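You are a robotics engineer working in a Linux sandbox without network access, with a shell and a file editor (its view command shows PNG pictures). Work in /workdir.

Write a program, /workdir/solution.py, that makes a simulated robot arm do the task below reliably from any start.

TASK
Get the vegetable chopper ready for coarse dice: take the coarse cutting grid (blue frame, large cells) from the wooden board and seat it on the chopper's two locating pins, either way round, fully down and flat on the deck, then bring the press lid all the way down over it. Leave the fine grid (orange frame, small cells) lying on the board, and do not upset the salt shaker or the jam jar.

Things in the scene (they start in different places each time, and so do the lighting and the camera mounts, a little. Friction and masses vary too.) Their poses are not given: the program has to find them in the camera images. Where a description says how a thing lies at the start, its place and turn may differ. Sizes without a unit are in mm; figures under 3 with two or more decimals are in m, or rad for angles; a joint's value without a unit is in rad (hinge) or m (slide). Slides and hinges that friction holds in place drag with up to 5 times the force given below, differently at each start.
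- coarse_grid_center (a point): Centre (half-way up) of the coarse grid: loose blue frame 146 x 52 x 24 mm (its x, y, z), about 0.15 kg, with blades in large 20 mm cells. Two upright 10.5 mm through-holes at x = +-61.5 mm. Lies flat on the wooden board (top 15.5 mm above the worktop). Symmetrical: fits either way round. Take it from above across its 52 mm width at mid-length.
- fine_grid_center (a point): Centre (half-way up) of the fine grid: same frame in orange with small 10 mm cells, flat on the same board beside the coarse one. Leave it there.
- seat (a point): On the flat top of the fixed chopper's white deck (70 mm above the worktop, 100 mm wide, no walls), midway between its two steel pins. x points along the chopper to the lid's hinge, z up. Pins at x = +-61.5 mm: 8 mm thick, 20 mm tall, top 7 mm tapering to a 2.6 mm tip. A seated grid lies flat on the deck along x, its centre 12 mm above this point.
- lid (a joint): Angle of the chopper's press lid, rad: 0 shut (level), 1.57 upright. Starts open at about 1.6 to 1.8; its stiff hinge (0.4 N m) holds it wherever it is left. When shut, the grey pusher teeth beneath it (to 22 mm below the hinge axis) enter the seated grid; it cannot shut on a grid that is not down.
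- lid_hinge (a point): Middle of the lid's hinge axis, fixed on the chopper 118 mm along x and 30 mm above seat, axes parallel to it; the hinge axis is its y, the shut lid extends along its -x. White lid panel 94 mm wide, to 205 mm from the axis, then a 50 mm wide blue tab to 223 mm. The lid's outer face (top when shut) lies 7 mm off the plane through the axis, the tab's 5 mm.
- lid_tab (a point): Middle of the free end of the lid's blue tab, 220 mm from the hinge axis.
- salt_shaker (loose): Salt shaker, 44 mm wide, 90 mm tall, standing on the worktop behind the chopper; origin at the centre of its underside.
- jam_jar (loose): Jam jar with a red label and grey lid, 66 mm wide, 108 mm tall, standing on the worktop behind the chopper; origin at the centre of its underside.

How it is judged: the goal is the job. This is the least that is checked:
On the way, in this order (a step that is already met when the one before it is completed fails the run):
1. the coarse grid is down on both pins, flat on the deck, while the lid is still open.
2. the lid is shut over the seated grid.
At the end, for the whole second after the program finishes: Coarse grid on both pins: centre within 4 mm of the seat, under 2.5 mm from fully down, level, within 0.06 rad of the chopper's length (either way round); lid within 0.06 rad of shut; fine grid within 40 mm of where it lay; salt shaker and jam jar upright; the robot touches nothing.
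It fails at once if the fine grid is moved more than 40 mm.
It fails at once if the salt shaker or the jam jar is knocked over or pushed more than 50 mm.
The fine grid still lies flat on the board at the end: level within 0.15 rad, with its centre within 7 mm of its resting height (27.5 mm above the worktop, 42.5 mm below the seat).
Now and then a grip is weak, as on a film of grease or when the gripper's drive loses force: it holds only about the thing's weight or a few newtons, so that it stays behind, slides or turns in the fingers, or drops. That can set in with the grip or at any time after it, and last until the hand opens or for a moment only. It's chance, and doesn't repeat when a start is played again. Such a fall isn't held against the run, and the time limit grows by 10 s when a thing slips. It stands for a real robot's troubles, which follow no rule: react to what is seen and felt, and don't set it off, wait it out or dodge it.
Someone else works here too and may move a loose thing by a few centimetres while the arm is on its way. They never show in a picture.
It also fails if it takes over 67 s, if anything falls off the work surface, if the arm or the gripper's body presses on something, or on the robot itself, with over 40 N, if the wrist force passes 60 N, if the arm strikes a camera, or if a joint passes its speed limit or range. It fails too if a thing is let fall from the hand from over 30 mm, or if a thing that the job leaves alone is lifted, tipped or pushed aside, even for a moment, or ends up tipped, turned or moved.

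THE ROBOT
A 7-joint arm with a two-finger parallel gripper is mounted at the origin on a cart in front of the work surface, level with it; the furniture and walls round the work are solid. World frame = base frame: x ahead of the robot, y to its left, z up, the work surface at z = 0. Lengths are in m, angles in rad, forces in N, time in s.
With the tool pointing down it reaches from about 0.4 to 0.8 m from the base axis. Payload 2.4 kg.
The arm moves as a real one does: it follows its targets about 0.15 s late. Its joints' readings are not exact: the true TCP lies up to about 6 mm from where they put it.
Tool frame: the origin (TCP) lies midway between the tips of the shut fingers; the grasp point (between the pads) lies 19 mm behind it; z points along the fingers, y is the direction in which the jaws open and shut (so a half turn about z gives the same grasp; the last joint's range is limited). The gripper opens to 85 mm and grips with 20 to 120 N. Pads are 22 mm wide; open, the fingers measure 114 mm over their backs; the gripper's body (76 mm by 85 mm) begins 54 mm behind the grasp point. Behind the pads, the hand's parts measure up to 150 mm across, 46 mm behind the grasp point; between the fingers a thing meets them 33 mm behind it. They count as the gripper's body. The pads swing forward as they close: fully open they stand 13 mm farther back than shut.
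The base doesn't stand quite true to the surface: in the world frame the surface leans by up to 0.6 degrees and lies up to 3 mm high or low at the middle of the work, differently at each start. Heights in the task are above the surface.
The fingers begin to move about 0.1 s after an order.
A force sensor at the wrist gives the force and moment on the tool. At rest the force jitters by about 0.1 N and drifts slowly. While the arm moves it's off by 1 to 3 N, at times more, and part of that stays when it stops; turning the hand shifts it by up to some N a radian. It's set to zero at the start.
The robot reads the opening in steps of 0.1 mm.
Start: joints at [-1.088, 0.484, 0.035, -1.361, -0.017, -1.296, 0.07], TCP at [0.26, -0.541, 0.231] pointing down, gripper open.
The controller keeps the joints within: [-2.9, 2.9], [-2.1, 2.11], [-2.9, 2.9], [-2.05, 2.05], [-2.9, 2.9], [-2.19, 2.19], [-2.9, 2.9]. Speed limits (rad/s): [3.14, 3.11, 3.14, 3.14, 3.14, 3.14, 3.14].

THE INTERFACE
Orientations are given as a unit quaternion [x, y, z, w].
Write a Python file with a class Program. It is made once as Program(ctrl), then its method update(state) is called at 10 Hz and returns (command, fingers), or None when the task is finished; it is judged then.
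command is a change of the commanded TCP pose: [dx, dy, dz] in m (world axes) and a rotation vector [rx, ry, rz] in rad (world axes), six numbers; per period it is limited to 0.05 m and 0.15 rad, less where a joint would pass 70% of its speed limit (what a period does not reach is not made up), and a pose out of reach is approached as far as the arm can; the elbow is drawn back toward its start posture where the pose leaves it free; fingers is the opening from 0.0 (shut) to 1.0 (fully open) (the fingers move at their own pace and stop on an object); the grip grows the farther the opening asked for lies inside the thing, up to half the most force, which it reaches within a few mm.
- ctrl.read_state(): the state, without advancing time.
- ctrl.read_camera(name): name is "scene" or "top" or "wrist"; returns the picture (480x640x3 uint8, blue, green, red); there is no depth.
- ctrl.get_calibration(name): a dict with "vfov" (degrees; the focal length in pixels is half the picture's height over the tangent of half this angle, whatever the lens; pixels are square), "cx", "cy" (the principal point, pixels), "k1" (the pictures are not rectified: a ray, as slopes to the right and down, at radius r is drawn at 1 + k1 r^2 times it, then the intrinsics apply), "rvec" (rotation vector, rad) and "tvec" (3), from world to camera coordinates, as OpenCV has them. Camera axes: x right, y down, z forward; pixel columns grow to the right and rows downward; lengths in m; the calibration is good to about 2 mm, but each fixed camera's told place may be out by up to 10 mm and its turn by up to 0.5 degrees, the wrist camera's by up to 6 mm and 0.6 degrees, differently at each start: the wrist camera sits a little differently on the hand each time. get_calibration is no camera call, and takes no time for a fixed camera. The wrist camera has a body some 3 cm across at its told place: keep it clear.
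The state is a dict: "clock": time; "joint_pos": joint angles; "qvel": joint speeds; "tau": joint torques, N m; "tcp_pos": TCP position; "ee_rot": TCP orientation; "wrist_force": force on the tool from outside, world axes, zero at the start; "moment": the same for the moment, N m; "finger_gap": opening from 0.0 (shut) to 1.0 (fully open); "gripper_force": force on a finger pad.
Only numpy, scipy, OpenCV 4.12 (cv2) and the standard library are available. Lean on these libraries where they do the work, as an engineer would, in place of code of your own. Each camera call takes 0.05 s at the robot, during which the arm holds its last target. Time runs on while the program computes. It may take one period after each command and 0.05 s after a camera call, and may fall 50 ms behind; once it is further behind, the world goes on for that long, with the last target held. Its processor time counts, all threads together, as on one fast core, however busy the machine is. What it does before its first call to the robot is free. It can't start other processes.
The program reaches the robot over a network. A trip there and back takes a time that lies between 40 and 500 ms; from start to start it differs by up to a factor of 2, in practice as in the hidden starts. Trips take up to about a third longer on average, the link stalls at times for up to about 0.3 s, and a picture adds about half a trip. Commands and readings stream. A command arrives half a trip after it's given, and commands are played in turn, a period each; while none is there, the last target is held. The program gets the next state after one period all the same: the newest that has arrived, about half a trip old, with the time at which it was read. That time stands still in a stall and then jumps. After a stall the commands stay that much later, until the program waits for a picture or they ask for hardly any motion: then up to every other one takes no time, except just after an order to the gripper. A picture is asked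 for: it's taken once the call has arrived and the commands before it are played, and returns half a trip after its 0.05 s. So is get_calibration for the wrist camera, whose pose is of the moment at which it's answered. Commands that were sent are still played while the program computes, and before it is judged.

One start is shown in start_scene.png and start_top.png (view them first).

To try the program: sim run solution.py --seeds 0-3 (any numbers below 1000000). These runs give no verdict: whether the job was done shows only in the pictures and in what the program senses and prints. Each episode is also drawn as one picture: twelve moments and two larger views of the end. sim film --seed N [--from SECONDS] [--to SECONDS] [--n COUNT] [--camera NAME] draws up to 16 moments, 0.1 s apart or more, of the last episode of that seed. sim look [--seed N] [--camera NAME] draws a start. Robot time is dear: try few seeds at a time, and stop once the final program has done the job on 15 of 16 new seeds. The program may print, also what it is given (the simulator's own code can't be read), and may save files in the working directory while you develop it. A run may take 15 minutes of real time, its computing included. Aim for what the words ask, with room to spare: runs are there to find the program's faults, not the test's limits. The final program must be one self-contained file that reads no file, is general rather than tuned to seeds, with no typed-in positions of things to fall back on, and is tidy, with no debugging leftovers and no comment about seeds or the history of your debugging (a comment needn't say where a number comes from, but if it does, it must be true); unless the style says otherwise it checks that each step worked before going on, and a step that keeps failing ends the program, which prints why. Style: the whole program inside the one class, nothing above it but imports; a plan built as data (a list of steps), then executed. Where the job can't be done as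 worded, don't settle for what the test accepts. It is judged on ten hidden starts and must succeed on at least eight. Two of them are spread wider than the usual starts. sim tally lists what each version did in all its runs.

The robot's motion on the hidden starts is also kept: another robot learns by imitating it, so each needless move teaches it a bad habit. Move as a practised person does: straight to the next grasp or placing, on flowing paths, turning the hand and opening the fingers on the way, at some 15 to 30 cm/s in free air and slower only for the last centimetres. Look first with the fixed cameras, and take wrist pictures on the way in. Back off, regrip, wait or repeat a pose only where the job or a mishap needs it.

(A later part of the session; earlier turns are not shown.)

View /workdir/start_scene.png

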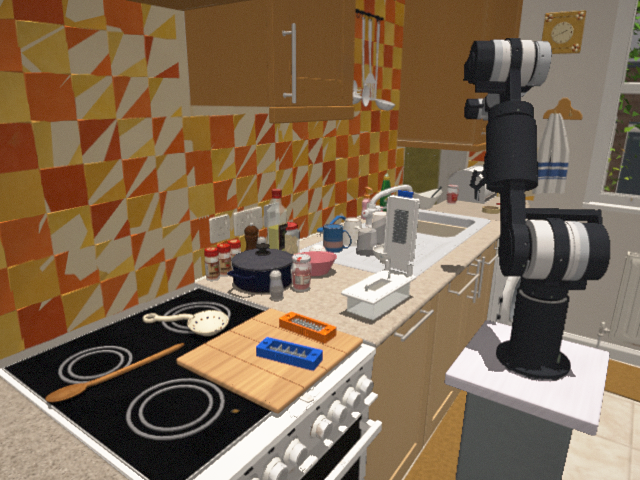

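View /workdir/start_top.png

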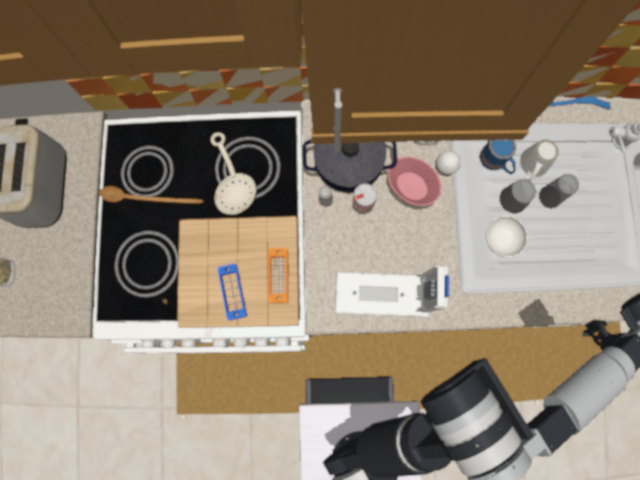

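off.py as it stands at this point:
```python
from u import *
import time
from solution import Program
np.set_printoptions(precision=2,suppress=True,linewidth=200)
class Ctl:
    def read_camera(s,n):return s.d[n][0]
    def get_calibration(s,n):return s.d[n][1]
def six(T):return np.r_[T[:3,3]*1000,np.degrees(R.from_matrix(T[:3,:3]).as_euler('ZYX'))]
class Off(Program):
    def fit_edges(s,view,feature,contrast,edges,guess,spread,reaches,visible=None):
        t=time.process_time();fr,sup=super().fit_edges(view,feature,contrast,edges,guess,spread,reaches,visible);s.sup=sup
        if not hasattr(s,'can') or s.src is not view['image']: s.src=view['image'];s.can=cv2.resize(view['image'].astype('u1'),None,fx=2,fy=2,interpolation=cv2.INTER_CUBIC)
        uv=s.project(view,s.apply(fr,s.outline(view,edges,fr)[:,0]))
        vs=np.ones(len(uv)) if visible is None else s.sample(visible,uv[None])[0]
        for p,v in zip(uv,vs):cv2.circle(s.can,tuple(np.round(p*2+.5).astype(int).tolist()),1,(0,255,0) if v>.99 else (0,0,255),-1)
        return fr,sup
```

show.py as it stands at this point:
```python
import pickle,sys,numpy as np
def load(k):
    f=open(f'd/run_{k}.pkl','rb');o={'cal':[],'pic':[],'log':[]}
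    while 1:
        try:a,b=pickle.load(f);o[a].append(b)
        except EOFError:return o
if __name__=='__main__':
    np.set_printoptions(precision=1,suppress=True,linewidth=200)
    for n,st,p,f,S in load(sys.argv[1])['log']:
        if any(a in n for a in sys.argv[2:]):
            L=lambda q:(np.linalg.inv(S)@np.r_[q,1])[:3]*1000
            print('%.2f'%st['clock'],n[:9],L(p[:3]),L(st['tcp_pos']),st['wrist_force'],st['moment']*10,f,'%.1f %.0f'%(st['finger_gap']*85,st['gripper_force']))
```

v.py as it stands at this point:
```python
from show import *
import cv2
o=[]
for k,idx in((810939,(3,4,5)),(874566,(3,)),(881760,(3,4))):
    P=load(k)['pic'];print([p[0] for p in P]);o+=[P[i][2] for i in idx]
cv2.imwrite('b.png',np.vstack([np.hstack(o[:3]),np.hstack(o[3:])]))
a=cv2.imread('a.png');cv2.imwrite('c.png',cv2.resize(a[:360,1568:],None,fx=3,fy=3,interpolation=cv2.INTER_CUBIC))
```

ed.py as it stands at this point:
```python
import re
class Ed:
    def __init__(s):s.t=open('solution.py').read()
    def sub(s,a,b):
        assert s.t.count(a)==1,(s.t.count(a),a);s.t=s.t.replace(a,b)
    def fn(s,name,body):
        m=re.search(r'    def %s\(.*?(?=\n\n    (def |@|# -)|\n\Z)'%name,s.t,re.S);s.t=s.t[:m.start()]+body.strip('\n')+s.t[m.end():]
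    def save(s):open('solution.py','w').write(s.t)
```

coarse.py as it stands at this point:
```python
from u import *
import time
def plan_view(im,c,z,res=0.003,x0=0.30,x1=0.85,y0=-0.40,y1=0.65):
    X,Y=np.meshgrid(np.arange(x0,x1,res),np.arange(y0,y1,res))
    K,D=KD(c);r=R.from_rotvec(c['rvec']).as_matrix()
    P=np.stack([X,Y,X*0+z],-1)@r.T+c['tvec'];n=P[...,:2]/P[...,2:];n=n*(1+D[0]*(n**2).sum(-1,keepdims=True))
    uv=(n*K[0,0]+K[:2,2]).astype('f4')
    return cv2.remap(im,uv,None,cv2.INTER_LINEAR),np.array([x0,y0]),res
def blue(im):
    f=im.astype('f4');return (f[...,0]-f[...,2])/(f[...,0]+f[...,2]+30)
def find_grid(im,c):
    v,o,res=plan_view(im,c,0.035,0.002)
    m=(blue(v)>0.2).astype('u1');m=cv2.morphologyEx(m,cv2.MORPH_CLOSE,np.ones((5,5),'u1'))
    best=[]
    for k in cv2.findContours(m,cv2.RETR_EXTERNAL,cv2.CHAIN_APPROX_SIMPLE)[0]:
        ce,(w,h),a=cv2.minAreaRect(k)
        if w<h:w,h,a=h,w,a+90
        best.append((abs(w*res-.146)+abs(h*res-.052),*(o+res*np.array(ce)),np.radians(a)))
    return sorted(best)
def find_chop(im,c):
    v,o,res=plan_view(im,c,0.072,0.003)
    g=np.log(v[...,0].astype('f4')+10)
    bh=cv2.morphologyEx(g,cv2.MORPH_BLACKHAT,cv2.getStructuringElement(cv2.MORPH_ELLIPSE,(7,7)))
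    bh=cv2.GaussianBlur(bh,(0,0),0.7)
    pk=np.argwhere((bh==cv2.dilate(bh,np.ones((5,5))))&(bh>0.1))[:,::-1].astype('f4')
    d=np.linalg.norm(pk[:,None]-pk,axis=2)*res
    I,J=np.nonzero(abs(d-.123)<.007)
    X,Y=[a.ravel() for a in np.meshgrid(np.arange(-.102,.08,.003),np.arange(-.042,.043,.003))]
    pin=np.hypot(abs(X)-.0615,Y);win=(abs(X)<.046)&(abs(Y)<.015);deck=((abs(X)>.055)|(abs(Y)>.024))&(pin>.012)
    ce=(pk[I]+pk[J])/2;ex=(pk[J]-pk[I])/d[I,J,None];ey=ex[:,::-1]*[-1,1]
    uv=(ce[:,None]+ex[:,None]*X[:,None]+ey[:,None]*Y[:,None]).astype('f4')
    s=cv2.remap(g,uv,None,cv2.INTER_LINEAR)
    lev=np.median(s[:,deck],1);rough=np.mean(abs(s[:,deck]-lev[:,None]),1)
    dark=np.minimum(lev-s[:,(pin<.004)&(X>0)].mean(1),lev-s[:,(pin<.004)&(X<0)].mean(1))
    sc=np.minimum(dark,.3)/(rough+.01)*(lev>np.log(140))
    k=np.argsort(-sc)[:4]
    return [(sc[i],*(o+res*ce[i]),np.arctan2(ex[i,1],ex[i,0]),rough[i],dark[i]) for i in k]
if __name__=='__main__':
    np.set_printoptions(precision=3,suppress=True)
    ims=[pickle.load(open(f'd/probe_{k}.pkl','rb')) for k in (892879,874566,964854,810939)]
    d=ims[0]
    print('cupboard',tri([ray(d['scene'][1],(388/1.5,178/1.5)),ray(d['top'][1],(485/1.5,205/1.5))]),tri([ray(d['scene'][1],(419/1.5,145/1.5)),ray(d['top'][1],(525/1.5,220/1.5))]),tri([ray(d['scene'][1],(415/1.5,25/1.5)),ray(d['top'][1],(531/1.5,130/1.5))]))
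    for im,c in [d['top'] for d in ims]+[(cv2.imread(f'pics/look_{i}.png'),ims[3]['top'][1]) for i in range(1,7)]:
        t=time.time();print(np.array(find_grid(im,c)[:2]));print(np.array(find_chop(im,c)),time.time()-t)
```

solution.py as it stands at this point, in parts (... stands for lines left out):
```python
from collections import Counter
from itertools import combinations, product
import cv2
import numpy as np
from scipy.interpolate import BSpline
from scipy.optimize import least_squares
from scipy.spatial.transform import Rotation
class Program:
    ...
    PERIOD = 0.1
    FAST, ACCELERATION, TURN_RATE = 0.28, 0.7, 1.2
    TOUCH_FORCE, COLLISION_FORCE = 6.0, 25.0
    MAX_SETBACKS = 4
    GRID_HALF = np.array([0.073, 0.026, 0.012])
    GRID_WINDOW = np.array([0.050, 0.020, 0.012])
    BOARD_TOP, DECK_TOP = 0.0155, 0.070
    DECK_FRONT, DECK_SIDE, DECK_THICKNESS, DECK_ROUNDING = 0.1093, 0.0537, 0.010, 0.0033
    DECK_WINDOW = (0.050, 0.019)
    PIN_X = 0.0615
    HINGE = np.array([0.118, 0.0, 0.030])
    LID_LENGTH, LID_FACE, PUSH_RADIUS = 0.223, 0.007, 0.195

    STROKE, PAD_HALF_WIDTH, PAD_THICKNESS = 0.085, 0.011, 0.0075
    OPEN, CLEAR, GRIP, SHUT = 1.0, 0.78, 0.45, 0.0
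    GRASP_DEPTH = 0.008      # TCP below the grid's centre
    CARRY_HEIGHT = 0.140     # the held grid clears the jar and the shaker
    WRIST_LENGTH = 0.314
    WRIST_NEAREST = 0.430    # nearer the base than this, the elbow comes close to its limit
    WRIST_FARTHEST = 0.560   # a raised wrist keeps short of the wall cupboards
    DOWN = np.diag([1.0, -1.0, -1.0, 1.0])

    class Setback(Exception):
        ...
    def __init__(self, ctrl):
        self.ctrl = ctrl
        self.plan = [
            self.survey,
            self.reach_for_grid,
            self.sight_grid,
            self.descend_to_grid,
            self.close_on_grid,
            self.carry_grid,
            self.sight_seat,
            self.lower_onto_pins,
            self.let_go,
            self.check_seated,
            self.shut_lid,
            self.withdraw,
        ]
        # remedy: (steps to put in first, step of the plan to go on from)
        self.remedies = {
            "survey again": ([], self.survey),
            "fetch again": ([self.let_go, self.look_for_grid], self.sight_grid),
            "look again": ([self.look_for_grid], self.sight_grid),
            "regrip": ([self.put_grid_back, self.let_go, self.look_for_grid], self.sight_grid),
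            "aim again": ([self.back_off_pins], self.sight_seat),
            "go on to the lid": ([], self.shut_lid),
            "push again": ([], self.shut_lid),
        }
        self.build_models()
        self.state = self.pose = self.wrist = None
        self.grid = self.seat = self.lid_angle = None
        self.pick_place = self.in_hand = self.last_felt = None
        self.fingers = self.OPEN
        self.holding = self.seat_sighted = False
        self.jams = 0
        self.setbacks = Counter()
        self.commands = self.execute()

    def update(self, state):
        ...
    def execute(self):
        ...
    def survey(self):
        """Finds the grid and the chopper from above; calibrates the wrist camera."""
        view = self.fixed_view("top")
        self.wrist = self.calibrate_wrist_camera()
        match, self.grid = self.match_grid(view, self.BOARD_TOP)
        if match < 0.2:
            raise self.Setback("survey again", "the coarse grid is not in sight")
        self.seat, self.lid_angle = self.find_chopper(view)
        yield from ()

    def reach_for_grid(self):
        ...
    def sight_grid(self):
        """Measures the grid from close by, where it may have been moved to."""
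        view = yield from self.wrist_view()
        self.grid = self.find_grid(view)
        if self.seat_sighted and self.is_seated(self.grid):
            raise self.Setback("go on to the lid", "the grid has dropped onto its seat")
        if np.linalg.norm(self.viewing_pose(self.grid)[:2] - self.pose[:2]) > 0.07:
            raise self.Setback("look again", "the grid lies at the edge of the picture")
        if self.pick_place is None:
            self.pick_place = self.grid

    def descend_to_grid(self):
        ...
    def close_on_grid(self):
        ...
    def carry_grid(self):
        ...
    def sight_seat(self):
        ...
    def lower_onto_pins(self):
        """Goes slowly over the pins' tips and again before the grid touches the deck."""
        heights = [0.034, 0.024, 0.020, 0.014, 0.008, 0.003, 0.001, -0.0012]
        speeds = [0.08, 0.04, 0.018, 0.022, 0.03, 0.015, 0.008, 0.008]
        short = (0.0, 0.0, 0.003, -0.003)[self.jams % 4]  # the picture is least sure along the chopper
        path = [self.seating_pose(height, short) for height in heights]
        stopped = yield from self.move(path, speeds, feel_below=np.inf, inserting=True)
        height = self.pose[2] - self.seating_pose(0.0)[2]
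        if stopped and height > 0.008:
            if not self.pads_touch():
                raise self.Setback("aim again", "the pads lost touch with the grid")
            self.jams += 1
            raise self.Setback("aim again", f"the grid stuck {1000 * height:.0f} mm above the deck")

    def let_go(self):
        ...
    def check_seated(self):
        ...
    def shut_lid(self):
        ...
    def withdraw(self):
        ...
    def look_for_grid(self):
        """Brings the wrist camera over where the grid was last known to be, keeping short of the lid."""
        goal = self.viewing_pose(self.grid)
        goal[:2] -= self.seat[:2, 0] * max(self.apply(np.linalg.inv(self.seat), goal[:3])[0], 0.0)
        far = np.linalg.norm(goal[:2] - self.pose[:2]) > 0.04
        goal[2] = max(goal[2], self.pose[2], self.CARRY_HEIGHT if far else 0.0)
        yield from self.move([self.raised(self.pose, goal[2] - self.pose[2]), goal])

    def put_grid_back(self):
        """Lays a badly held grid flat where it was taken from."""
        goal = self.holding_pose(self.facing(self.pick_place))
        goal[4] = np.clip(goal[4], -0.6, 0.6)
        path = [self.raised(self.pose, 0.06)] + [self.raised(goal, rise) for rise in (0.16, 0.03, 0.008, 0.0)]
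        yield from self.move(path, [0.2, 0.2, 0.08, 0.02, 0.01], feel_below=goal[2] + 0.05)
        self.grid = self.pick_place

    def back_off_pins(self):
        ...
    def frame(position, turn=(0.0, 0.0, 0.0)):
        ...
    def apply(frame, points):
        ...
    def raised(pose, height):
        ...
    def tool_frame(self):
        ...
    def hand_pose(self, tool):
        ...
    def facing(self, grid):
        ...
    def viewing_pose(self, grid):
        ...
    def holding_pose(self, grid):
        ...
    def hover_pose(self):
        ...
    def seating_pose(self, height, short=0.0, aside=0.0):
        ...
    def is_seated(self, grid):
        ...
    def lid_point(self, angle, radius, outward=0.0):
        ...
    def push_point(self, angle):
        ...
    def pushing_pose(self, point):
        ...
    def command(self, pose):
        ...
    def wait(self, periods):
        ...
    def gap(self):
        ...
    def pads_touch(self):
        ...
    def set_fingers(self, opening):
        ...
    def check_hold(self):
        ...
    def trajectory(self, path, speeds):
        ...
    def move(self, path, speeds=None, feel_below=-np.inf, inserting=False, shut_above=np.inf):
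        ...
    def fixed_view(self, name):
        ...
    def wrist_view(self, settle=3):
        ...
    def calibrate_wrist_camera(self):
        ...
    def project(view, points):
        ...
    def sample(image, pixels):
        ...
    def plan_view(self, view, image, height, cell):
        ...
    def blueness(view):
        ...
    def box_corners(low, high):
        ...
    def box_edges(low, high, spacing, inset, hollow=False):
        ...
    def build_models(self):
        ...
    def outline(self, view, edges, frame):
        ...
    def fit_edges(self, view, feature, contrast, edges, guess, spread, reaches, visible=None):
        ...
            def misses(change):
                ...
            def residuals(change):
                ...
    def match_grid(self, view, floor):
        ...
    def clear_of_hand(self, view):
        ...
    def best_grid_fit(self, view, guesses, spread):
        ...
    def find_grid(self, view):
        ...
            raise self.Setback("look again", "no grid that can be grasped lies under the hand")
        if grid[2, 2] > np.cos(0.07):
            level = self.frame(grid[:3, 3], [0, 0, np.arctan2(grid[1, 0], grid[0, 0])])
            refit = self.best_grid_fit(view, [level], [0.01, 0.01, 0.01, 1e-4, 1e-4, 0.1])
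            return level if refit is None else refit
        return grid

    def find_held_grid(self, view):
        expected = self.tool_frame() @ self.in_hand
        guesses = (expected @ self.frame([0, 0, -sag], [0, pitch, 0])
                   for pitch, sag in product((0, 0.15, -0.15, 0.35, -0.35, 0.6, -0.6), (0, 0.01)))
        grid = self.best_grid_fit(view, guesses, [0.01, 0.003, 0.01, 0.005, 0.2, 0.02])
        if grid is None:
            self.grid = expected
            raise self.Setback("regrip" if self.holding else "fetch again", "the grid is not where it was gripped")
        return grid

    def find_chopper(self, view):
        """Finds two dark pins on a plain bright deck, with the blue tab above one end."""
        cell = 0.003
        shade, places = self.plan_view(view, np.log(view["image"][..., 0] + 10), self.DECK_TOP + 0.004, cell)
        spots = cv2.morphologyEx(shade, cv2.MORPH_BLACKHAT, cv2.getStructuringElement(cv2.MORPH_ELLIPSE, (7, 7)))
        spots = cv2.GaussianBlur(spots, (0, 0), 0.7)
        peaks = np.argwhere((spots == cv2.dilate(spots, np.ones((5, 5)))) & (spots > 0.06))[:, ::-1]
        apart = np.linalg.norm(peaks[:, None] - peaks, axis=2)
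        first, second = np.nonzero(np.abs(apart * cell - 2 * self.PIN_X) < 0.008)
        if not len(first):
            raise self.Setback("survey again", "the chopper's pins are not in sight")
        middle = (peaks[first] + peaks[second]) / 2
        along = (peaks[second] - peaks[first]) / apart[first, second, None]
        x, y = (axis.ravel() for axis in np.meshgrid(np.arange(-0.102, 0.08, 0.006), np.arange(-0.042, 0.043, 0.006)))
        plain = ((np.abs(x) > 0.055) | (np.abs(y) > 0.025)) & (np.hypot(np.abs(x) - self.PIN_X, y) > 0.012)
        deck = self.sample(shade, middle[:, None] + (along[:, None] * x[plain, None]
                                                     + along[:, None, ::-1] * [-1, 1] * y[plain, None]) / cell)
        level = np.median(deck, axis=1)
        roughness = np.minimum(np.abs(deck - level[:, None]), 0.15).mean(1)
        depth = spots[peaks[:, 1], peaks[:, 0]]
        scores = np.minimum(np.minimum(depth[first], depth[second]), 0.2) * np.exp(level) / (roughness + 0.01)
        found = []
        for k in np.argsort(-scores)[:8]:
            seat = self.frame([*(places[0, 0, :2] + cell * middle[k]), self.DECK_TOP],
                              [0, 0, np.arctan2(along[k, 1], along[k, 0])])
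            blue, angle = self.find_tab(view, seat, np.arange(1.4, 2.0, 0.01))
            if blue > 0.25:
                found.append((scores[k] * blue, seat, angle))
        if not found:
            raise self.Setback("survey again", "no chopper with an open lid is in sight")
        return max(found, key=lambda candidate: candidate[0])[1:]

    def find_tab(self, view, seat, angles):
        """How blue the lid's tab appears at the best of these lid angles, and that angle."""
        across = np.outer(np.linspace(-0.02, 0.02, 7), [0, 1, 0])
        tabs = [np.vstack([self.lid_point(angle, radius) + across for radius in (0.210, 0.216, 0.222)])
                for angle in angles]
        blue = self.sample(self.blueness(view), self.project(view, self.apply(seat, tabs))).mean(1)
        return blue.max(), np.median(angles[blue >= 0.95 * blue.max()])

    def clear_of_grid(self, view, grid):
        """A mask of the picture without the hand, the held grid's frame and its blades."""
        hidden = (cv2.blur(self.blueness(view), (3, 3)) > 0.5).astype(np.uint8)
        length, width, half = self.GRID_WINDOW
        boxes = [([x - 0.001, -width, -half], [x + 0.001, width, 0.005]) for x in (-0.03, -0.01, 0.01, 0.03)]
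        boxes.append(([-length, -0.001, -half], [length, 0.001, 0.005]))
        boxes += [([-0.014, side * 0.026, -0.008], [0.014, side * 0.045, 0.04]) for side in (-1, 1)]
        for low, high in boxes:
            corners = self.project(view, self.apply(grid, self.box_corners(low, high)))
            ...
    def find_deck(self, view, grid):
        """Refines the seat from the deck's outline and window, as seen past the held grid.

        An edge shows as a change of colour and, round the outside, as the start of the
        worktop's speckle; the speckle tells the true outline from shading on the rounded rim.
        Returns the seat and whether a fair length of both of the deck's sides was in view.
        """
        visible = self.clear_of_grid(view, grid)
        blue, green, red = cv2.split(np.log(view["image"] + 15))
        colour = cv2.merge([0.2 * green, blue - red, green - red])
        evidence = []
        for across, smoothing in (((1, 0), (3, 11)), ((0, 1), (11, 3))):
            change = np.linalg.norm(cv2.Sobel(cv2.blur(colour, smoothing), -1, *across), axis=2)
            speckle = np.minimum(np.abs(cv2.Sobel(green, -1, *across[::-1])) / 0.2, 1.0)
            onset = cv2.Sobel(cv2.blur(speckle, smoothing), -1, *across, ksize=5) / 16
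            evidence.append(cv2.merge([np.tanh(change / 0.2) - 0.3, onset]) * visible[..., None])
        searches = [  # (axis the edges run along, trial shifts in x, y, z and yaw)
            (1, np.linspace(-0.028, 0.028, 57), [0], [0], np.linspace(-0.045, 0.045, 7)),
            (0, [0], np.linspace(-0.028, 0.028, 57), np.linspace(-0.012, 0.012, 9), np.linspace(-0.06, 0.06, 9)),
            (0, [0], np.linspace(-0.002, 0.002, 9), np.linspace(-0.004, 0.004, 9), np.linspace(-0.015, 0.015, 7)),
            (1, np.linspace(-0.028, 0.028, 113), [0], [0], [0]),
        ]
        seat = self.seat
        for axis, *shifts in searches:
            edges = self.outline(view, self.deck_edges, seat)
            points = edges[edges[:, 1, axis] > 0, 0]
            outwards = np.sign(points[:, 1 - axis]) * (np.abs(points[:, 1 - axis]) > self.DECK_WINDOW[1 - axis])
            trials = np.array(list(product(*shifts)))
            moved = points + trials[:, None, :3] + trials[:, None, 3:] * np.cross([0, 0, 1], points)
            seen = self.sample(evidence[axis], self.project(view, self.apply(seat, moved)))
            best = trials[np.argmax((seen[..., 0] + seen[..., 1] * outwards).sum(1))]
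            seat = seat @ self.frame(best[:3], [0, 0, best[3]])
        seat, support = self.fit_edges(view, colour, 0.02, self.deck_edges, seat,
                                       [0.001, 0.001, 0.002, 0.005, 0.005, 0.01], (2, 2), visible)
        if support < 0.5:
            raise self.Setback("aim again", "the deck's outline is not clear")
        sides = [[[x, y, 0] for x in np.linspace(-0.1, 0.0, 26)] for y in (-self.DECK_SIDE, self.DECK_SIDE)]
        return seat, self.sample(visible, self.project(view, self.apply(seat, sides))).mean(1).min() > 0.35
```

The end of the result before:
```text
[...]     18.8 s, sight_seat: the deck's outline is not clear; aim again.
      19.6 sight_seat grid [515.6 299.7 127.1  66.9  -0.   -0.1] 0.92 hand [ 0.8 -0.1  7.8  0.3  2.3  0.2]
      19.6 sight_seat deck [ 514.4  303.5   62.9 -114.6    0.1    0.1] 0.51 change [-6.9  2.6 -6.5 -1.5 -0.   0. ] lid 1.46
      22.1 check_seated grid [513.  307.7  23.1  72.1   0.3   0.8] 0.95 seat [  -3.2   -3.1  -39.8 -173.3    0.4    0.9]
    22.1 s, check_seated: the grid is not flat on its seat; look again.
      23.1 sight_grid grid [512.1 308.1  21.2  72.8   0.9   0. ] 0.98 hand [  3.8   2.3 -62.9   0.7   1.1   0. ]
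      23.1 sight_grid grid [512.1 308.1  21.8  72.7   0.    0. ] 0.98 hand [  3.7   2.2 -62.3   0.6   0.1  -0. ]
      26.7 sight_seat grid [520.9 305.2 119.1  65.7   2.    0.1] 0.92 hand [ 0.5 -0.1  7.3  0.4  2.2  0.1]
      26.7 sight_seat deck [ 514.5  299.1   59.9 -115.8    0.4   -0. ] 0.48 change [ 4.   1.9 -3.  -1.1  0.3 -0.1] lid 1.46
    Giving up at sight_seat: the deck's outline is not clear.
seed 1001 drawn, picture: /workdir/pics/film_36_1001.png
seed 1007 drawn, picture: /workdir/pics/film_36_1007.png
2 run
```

```bash
cd /workdir; cat > v.py <<'E'
from off import *
from show import load
import glob
ks=[f[6:-4] for f in sorted(glob.glob('d/run_*.pkl'))];o=[]
for k in ks:
    P=load(k)['pic'];im=P[2][2];f=im.astype('f4');r=(f[...,2]-f[...,0])/(f[...,2]+f[...,0]+20)
    o.append(cv2.resize(np.hstack([im,cv2.applyColorMap(np.clip(r*255,0,255).astype('u1'),cv2.COLORMAP_JET)]),None,fx=.45,fy=.45,interpolation=cv2.INTER_AREA))
    print(k,np.histogram(cv2.blur(r,(3,3)),np.arange(.1,.91,.05))[0]//100)
while len(o)%3:o.append(o[0]*0)
cv2.imwrite('a.png',np.vstack([np.hstack(o[i:i+3]) for i in range(0,len(o),3)]))
P=load(887409)['pic'];a=cv2.resize(P[0][2][170:370,150:490],None,fx=3.5,fy=3.5,interpolation=cv2.INTER_CUBIC)
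d=load(892879);c=Ctl();p=Off(c);P=d['pic'];c.d={q[1]:(q[2],d['cal'][0][q[1]]) for q in P[:2]};p.state=P[1][3];list(p.survey());p.in_hand=p.DOWN@p.frame([0,0,.008])
q=[q for q in P if q[0]=='sight_seat'][-1];p.state=q[3];v={**p.wrist,'image':q[2].astype('f4'),'camera':p.tool_frame()@p.wrist['camera']};g=p.find_held_grid(v)
zs=np.arange(-.016,.014,.001)
for x in(-.03,-.01):print(x,[(round(z*1000),int(b)) for z,b in zip(zs,p.sample(v['image'][...,1].copy(),p.project(v,p.apply(g,[[[x,.008,z] for z in zs]])))[0])])
cv2.imwrite('b.png',a)
E
python3 v.py; for i in $(seq 20 43); do sim look --seed $i --camera top; done | tr '\n' ' '
```

View /workdir/a.png

View /workdir/b.png

```text
524706 [ 48 525 470 148  16   4   3   4  22  41  67  34   3   0   0   0]
573103 [  14   34 1004  660   26    6    0    1    2   19   13    5    0    0    0    0]
788574 [374 433 435 439  18  13   1   1   0   4  38  22   1   0   0   0]
804286 [ 18  31 906 325  24   9   6  23  25  24  19  15   1   0   0   0]
810939 [  12 1166  272   23   11    1    0    1    1    3   47    2    0    0    0    0]
859384 [ 59 507 589  76  18   7   3   4  20  40  53  12   0   0   0   0]
874566 [ 220   66   94 1687   40   15    3   14   16   12   22    0    0    0    0    0]
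881760 [ 61 654 666  39  15   5   3  22  19  24  36   1   0   0   0   0]
887409 [ 16 219 685 667  23  10   1   1   2  11  30  33   3   0   0   0]
892879 [  14   17 1555   21   17    1    1    1    1    2   70   14    0    0    0    0]
964854 [  15   15 1187  201   22    6    2    2    2    4   29   84    3    0    0    0]
-0.03 [(-16, 88), (-15, 93), (-14, 94), (-13, 96), (-12, 97), (-11, 93), (-10, 92), (-9, 77), (-8, 64), (-7, 66), (-6, 67), (-5, 65), (-4, 64), (-3, 66), (-2, 65), (-1, 67), (0, 67), (1, 68), (2, 64), (3, 68), (4, 69), (5, 90), (6, 95), (7, 93), (8, 93), (9, 143), (10, 173), (11, 150), (12, 32), (13, 32)]
-0.01 [(-16, 153), (-15, 152), (-14, 154), (-13, 153), (-12, 153), (-11, 152), (-10, 154), (-9, 104), (-8, 69), (-7, 67), (-6, 65), (-5, 67), (-4, 65), (-3, 67), (-2, 67), (-1, 65), (0, 68), (1, 65), (2, 63), (3, 69), (4, 73), (5, 107), (6, 87), (7, 84), (8, 85), (9, 86), (10, 83), (11, 85), (12, 85), (13, 92)]
picture: /workdir/pics/look_7.png picture: /workdir/pics/look_8.png picture: /workdir/pics/look_9.png picture: /workdir/pics/look_10.png picture: /workdir/pics/look_11.png picture: /workdir/pics/look_12.png picture: /workdir/pics/look_13.png picture: /workdir/pics/look_14.png picture: /workdir/pics/look_15.png picture: /workdir/pics/look_16.png picture: /workdir/pics/look_17.png picture: /workdir/pics/look_18.png picture: /workdir/pics/look_19.png picture: /workdir/pics/look_20.png picture: /workdir/pics/look_21.png picture: /workdir/pics/look_22.png picture: /workdir/pics/look_23.png picture: /workdir/pics/look_24.png picture: /workdir/pics/look_25.png picture: /workdir/pics/look_26.png picture: /workdir/pics/look_27.png picture: /workdir/pics/look_28.png picture: /workdir/pics/look_29.png picture: /workdir/pics/look_30.png
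```

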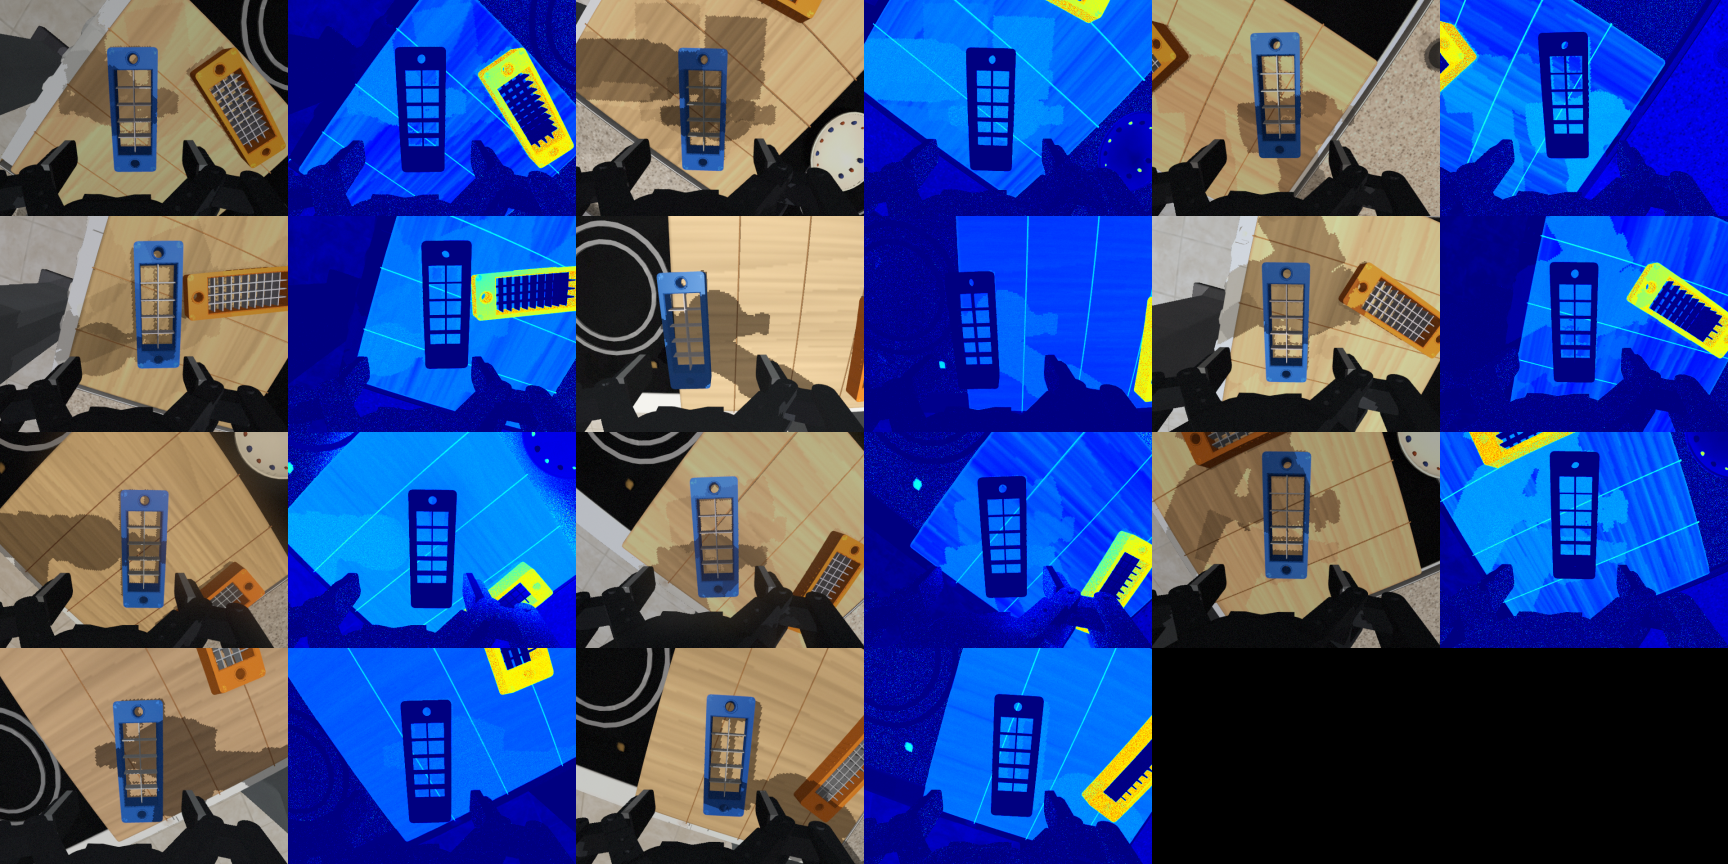

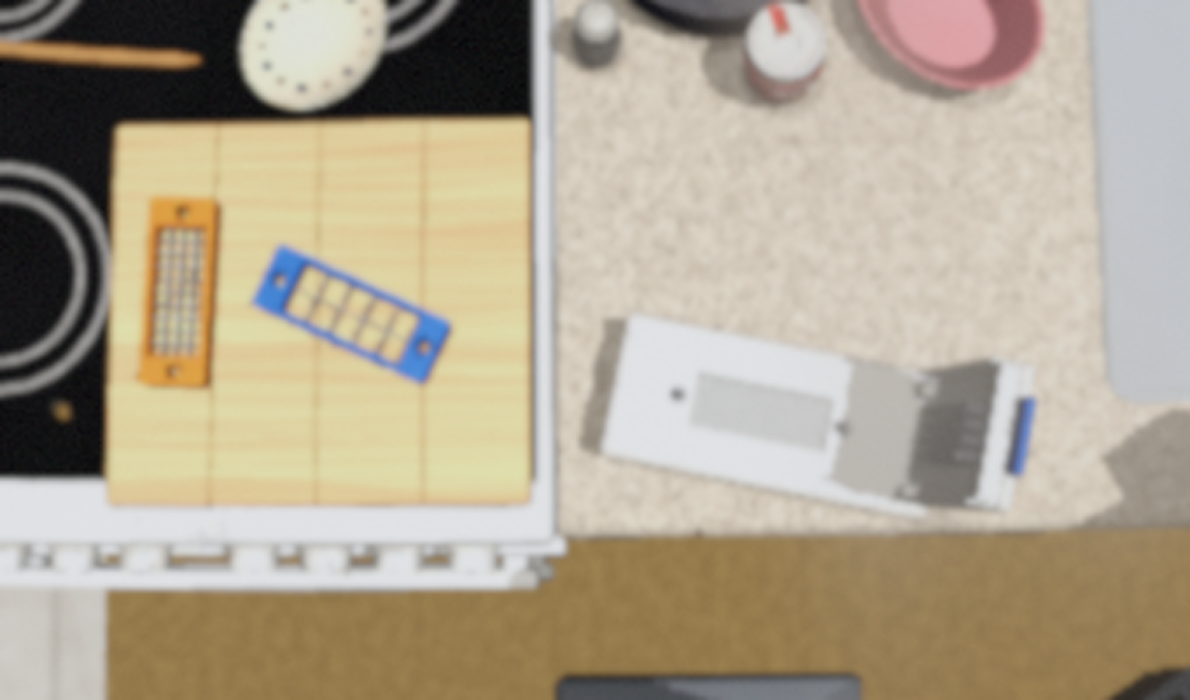

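```bash
cd /workdir; cat > e7.py <<'E'
from ed import Ed
e=Ed()
e.fn("find_chopper",'''
    def find_chopper(self, view):
        """Tries each small blue patch as the open lid's tab; returns the seat and lid angle that fit best."""
        cell, radius = 0.003, self.LID_LENGTH - 0.009
        blue, places = self.plan_view(view, self.blueness(view), self.DECK_TOP + self.HINGE[2] + radius, cell)
        turns = np.linspace(-0.2, 0.2, 21)
        turn, angle, aside = np.array(list(product(
            np.r_[turns, turns + np.pi], np.linspace(1.5, 1.92, 29), (-0.004, 0.0, 0.004)))).T
        behind = self.HINGE[0] - radius * np.cos(angle)
        found = [(0.0,)]
        for level in (0.35, 0.65):
            for patch in cv2.findContours(np.uint8(blue > level), cv2.RETR_EXTERNAL, cv2.CHAIN_APPROX_SIMPLE)[0]:
                middle, size, degrees = cv2.minAreaRect(patch)
                if not (0.030 < cell * max(size) < 0.065 and cell * min(size) < 0.025):
                    continue
                yaw = np.radians(degrees + 90 * (size[0] > size[1])) + turn
                tab = complex(*(places[0, 0, :2] + cell * np.array(middle)))
                seats = tab - (behind + 1j * aside) * np.exp(1j * yaw)
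                scores = self.deck_likeness(view, seats, yaw)
                best = np.argmax(scores)
                found.append((scores[best], seats[best].real, seats[best].imag, yaw[best], angle[best]))
        if max(found)[0] < 0.5:
            raise self.Setback("survey again", "no chopper with an open lid is in sight")
        _, x, y, yaw, angle = max(found)
        return self.frame([x, y, self.DECK_TOP], [0, 0, yaw]), angle

    def deck_likeness(self, view, seats, yaws):
        """Scores trial seats (x + iy), up to 1, for a bright plain deck with its window and two dark pins."""
        step, (length, width) = 0.004, self.DECK_WINDOW
        run, signs = np.linspace(-0.8, 0.8, 7), (-1, 1)
        rim = [(-self.DECK_FRONT + 1j * self.DECK_SIDE * k, -step) for k in run]
        rim += [(0.09 * k - 0.025 + 1j * sign * self.DECK_SIDE, 1j * sign * step) for k in run for sign in signs]
        window = [(length * k + 1j * sign * width, -1j * sign * step) for k in run[::2] for sign in signs]
        window += [(sign * length + 1j * width * k, -sign * step) for k in run[1::2] for sign in signs]
        pins = [(sign * self.PIN_X + 1.2j * side * step, -1.2j * side * step) for sign in signs for side in signs]
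        plain = [(0.07 * k - 0.03 + 0.036j * sign, 2j * step) for k in run[::2] for sign in signs]
        middle, across = np.array(rim + window + pins + plain).T
        points = seats[:, None] + np.exp(1j * yaws)[:, None] * np.r_[middle - across, middle + across]
        pixels = self.project(view, np.dstack([points.real, points.imag, np.full(points.shape, self.DECK_TOP)]))
        bright, dark = np.hsplit(self.sample(np.log(view["image"][..., 0] + 10), pixels), 2)
        rim, window, pins, plain = np.hsplit(np.tanh((bright - dark) / 0.1),
                                             np.cumsum([len(rim), len(window), len(pins)]))
        return 0.5 * rim.mean(1) + 0.2 * np.abs(window).mean(1) + 0.3 * pins.mean(1) - 0.4 * np.abs(plain).mean(1)
''')
e.sub('''        if support < 0.5:
            raise self.Setback("aim again", "the deck''','''        if support < 0.7:
            raise self.Setback("aim again", "the deck''')
# felt touchdown
e.sub("0.003, 0.001, -0.0012]","0.003, 0.001, -0.006]")
e.sub("0.015, 0.008, 0.008]","0.014, 0.006, 0.006]")
e.sub('''        if stopped and height > 0.008:
''','''        if not stopped:
            raise self.Setback("aim again", "the deck was not felt under the grid")
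        if height > 0.008:
''')
# room for the fingers
e.sub('''            "regrip":''','''            "make room": ([self.slide_grid_clear, self.look_for_grid], self.sight_grid),
            "regrip":''')
e.sub('''        if self.pick_place is None:
            self.pick_place = self.grid
''','''        self.slide = self.slide_for_room(view, self.grid)
        if self.slide:
            raise self.Setback("make room", "the fine grid lies where a finger has to go")
        if self.pick_place is None:
            self.pick_place = self.grid
''')
e.sub("self.in_hand = self.last_felt = None","self.in_hand = self.last_felt = self.slide = None")
e.sub('''    def put_grid_back(''','''    def slide_grid_clear(self):
        """Dips the shut fingertips into the frame, above the blades, and draws the grid sideways."""
        reach = self.slide + np.sign(self.slide) * (self.GRID_WINDOW[1] - self.PAD_THICKNESS)
        start, end = (np.r_[self.apply(self.grid, [0, y, self.DIP_HEIGHT]), self.viewing_pose(self.grid)[3:]]
                      for y in (0.0, reach))
        self.fingers = self.SHUT
        path = [self.raised(start, rise) for rise in (0.035, 0.015, 0.005, 0.0)]
        if (yield from self.move(path, [0.12, 0.05, 0.012, 0.008], feel_below=np.inf)):
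            end[2] = self.pose[2] + 0.001
        path = [np.r_[start[:2], end[2:]], end, end, self.raised(end, 0.015), self.raised(end, 0.05)]
        yield from self.move(path, [0.05, 0.05, 0.05, 0.1, 0.15])
        self.fingers = self.OPEN
        self.grid = self.grid @ self.frame([0, self.slide, 0])

    def put_grid_back(''')
e.sub('''    CARRY_HEIGHT =''','''    DIP_HEIGHT = 0.008       # TCP above the grid's centre: below the frame's top, above the blades
    CARRY_HEIGHT =''')
e.sub('''    def find_held_grid(''','''    def slide_for_room(self, view, grid):
        """How far along its y a grid on the board must move for the fingers to miss the fine grid."""
        if grid[2, 2] < np.cos(0.07) or grid[2, 3] > self.BOARD_TOP + 2 * self.GRID_HALF[2]:
            return 0.0
        blue, _, red = cv2.split(cv2.blur(view["image"], (3, 3)))
        orange = cv2.morphologyEx(np.uint8((red - blue) / (red + blue + 20) > 0.42), cv2.MORPH_OPEN, np.ones((7, 7)))
        for patch in cv2.findContours(orange, cv2.RETR_EXTERNAL, cv2.CHAIN_APPROX_SIMPLE)[0]:
            cv2.fillConvexPoly(orange, cv2.convexHull(patch), int(cv2.contourArea(patch) > 400))
        room = 0.050
        beside = np.arange(self.GRID_HALF[1], room, 0.001)
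        x, y = np.meshgrid(np.linspace(-0.017, 0.017, 18), np.r_[-beside, beside])
        columns = [self.apply(grid, np.dstack([x, y, np.full_like(x, z)])) for z in (0.010, -0.006)]
        taken = y[np.all([self.sample(orange, self.project(view, points)) for points in columns], axis=0)]
        if taken.size < 4:
            return 0.0
        nearest = taken[np.argmin(np.abs(taken))]
        return nearest - np.sign(nearest) * (room + 0.008)

    def find_held_grid(''')
e.save()
E
python3 e7.py; cat > v.py <<'E'
from off import *
from show import load
import glob
cv2.setNumThreads(1)
class O2(Off):
    def deck_likeness(s,v,S,Y):
        r=super().deck_likeness(v,S,Y);s.all.append((r,S));return r
ks=[f[6:-4] for f in sorted(glob.glob('d/run_*.pkl'))];o=[];V=[]
for k in ks:
    d=load(k);c=Ctl();p=O2(c);p.all=[];P=d['pic'];c.d={q[1]:(q[2],d['cal'][0][q[1]]) for q in P[:2]};p.state=P[1][3];list(p.survey());V.append(p.fixed_view('top'))
    p.state=P[2][3];v={**p.wrist,'image':P[2][2].astype('f4'),'camera':p.tool_frame()@p.wrist['camera']};print(k,'slide',p.slide_for_room(v,p.find_grid(v)),'err',six(np.linalg.inv(d['log'][-1][4])@p.seat)[:4])
V+=[{**V[4],'image':cv2.imread(f'pics/look_{i}.png').astype('f4')} for i in range(6,31)]
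for v in V:
    p.all=[];t=time.process_time()
    try:S,a=p.find_chopper(v)
    except Exception as x:print(x)
    t=time.process_time()-t;r=np.concatenate([x[0] for x in p.all]);z=np.concatenate([x[1] for x in p.all]);m,g=p.match_grid(v,.0155)
    print(six(S)[:4],'%.2f best %.2f rival %.2f n %d cpu %.2f grid %.2f'%(a,r.max(),r[abs(z-complex(*S[:2,3]))>.015].max(),len(p.all),t,m))
    im=cv2.resize(v['image'].astype('u1'),None,fx=2,fy=2)
    for T,Q in((S,[[-.109,-.054,0],[-.109,.054,0],[.1,.054,0],[.1,-.054,0]]),(g,[[-.073,-.026,.012],[-.073,.026,.012],[.073,.026,.012],[.073,-.026,.012]])):cv2.polylines(im,[np.int32(p.project(v,p.apply(T,Q))*2+1)],True,(0,0,255),2)
    o.append(cv2.resize(im[340:720,320:1060],None,fx=.43,fy=.43,interpolation=cv2.INTER_AREA))
cv2.imwrite('a.png',np.vstack([np.hstack(o[i:i+6]) for i in range(0,36,6)]))
E
OMP_NUM_THREADS=1 python3 v.py
```

View /workdir/a.png

```text
524706 slide 0.0 err [ 1.67  4.91 -0.15  0.68]
573103 slide 0.0 err [-0.71  8.02  3.37  0.47]
788574 slide 0.0 err [2.92 2.72 2.61 1.07]
804286 slide 0.026000000000000002 err [-0.65  1.68  0.   -1.49]
810939 slide 0.0 err [6.84 3.42 6.25 1.63]
859384 slide 0.0 err [-4.08  1.35  4.05 -0.79]
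874566 slide 0.0 err [-14.62   3.52   2.55  -1.  ]
881760 slide 0.0 err [-2.23 -8.61 -0.03 -1.1 ]
887409 slide 0.0 err [335.66  53.2    7.55  13.33]
892879 slide 0.0 err [-5.07  7.12  0.77  0.07]
964854 slide 0.0 err [-9.22  9.6   4.66 -0.57]
[487.28  20.66  70.   -74.82] 1.80 best 0.86 rival 0.39 n 2 cpu 0.04 grid 0.56
[ 484.23 -127.67   70.    -95.19] 1.73 best 0.94 rival 0.48 n 5 cpu 0.09 grid 0.67
[ 414.49 -111.72   70.    -77.54] 1.65 best 0.92 rival 0.43 n 6 cpu 0.10 grid 0.56
[478.46 -64.45  70.   -77.11] 1.67 best 0.91 rival 0.40 n 4 cpu 0.07 grid 0.48
[ 514.18 -126.46   70.    -85.42] 1.71 best 0.89 rival 0.38 n 4 cpu 0.07 grid 0.67
[437.01  12.58  70.   -99.46] 1.80 best 0.87 rival 0.41 n 6 cpu 0.10 grid 0.65
[ 479.   -115.58   70.    -73.3 ] 1.75 best 0.85 rival 0.42 n 6 cpu 0.10 grid 0.59
[ 517.11 -128.61   70.   -107.85] 1.74 best 0.91 rival 0.39 n 5 cpu 0.09 grid 0.70
[ 422.83  -23.75   70.   -101.31] 1.71 best 0.90 rival 0.36 n 5 cpu 0.08 grid 0.59
[ 473.72  -62.46   70.   -109.58] 1.62 best 0.89 rival 0.39 n 4 cpu 0.07 grid 0.73
[ 578.7   -93.75   70.   -107.09] 1.75 best 0.90 rival 0.42 n 3 cpu 0.05 grid 0.68
[ 414.01 -128.88   70.    -80.54] 1.75 best 0.92 rival 0.42 n 4 cpu 0.07 grid 0.67
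[483.4    9.43  70.   -86.56] 1.65 best 0.59 rival 0.31 n 4 cpu 0.07 grid 0.79
[507.55 -34.19  70.   -88.75] 1.65 best 0.93 rival 0.36 n 5 cpu 0.09 grid 0.55
[464.46 -70.31  70.   -85.42] 1.67 best 0.91 rival 0.41 n 8 cpu 0.13 grid 0.62
[ 576.88  -96.8    70.   -102.53] 1.65 best 0.88 rival 0.56 n 4 cpu 0.07 grid 0.77
[476.57  15.    70.   -91.15] 1.62 best 0.75 rival 0.44 n 5 cpu 0.08 grid 0.68
[457.19   7.12  70.   -98.13] 1.78 best 0.81 rival 0.46 n 3 cpu 0.05 grid 0.53
[ 505.17 -143.58   70.    -81.37] 1.70 best 0.91 rival 0.40 n 4 cpu 0.07 grid 0.55
[534.85 -12.15  70.   -99.28] 1.78 best 0.94 rival 0.44 n 4 cpu 0.07 grid 0.72
[ 560.03  -99.93   70.   -107.29] 1.64 best 0.92 rival 0.40 n 5 cpu 0.08 grid 0.72
[ 546.9  -135.09   70.    -99.46] 1.77 best 0.94 rival 0.43 n 8 cpu 0.14 grid 0.60
[437.17  -3.79  70.   -88.85] 1.68 best 0.85 rival 0.32 n 4 cpu 0.07 grid 0.65
[528.03  -9.82  70.   -92.29] 1.67 best 0.93 rival 0.46 n 4 cpu 0.07 grid 0.75
[410.83  14.13  70.   -97.13] 1.80 best 0.85 rival 0.42 n 5 cpu 0.08 grid 0.71
[477.98   4.88  70.   -99.46] 1.65 best 0.77 rival 0.38 n 6 cpu 0.10 grid 0.73
[569.21 -68.93  70.   -82.87] 1.65 best 0.95 rival 0.43 n 5 cpu 0.09 grid 0.38
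[ 526.   -101.4    70.    -72.15] 1.70 best 0.90 rival 0.39 n 5 cpu 0.09 grid 0.59
[ 376.31 -170.56   70.    -93.44] 1.78 best 0.95 rival 0.42 n 5 cpu 0.08 grid 0.54
[459.35 -17.04  70.   -83.12] 1.65 best 0.90 rival 0.40 n 4 cpu 0.07 grid 0.71
[415.27 -29.95  70.   -85.24] 1.74 best 0.89 rival 0.39 n 3 cpu 0.05 grid 0.64
[475.92 -50.56  70.   -98.13] 1.64 best 0.91 rival 0.43 n 7 cpu 0.12 grid 0.65
[ 476.23  -63.09   70.   -109.58] 1.60 best 0.95 rival 0.43 n 5 cpu 0.09 grid 0.50
[ 428.6  -118.13   70.    -77.47] 1.71 best 0.88 rival 0.41 n 1 cpu 0.02 grid 0.68
[ 434.05   -1.1    70.   -102.89] 1.74 best 0.91 rival 0.42 n 4 cpu 0.07 grid 0.53
[ 416.86 -134.41   70.    -78.69] 1.68 best 0.91 rival 0.41 n 10 cpu 0.17 grid 0.57
```

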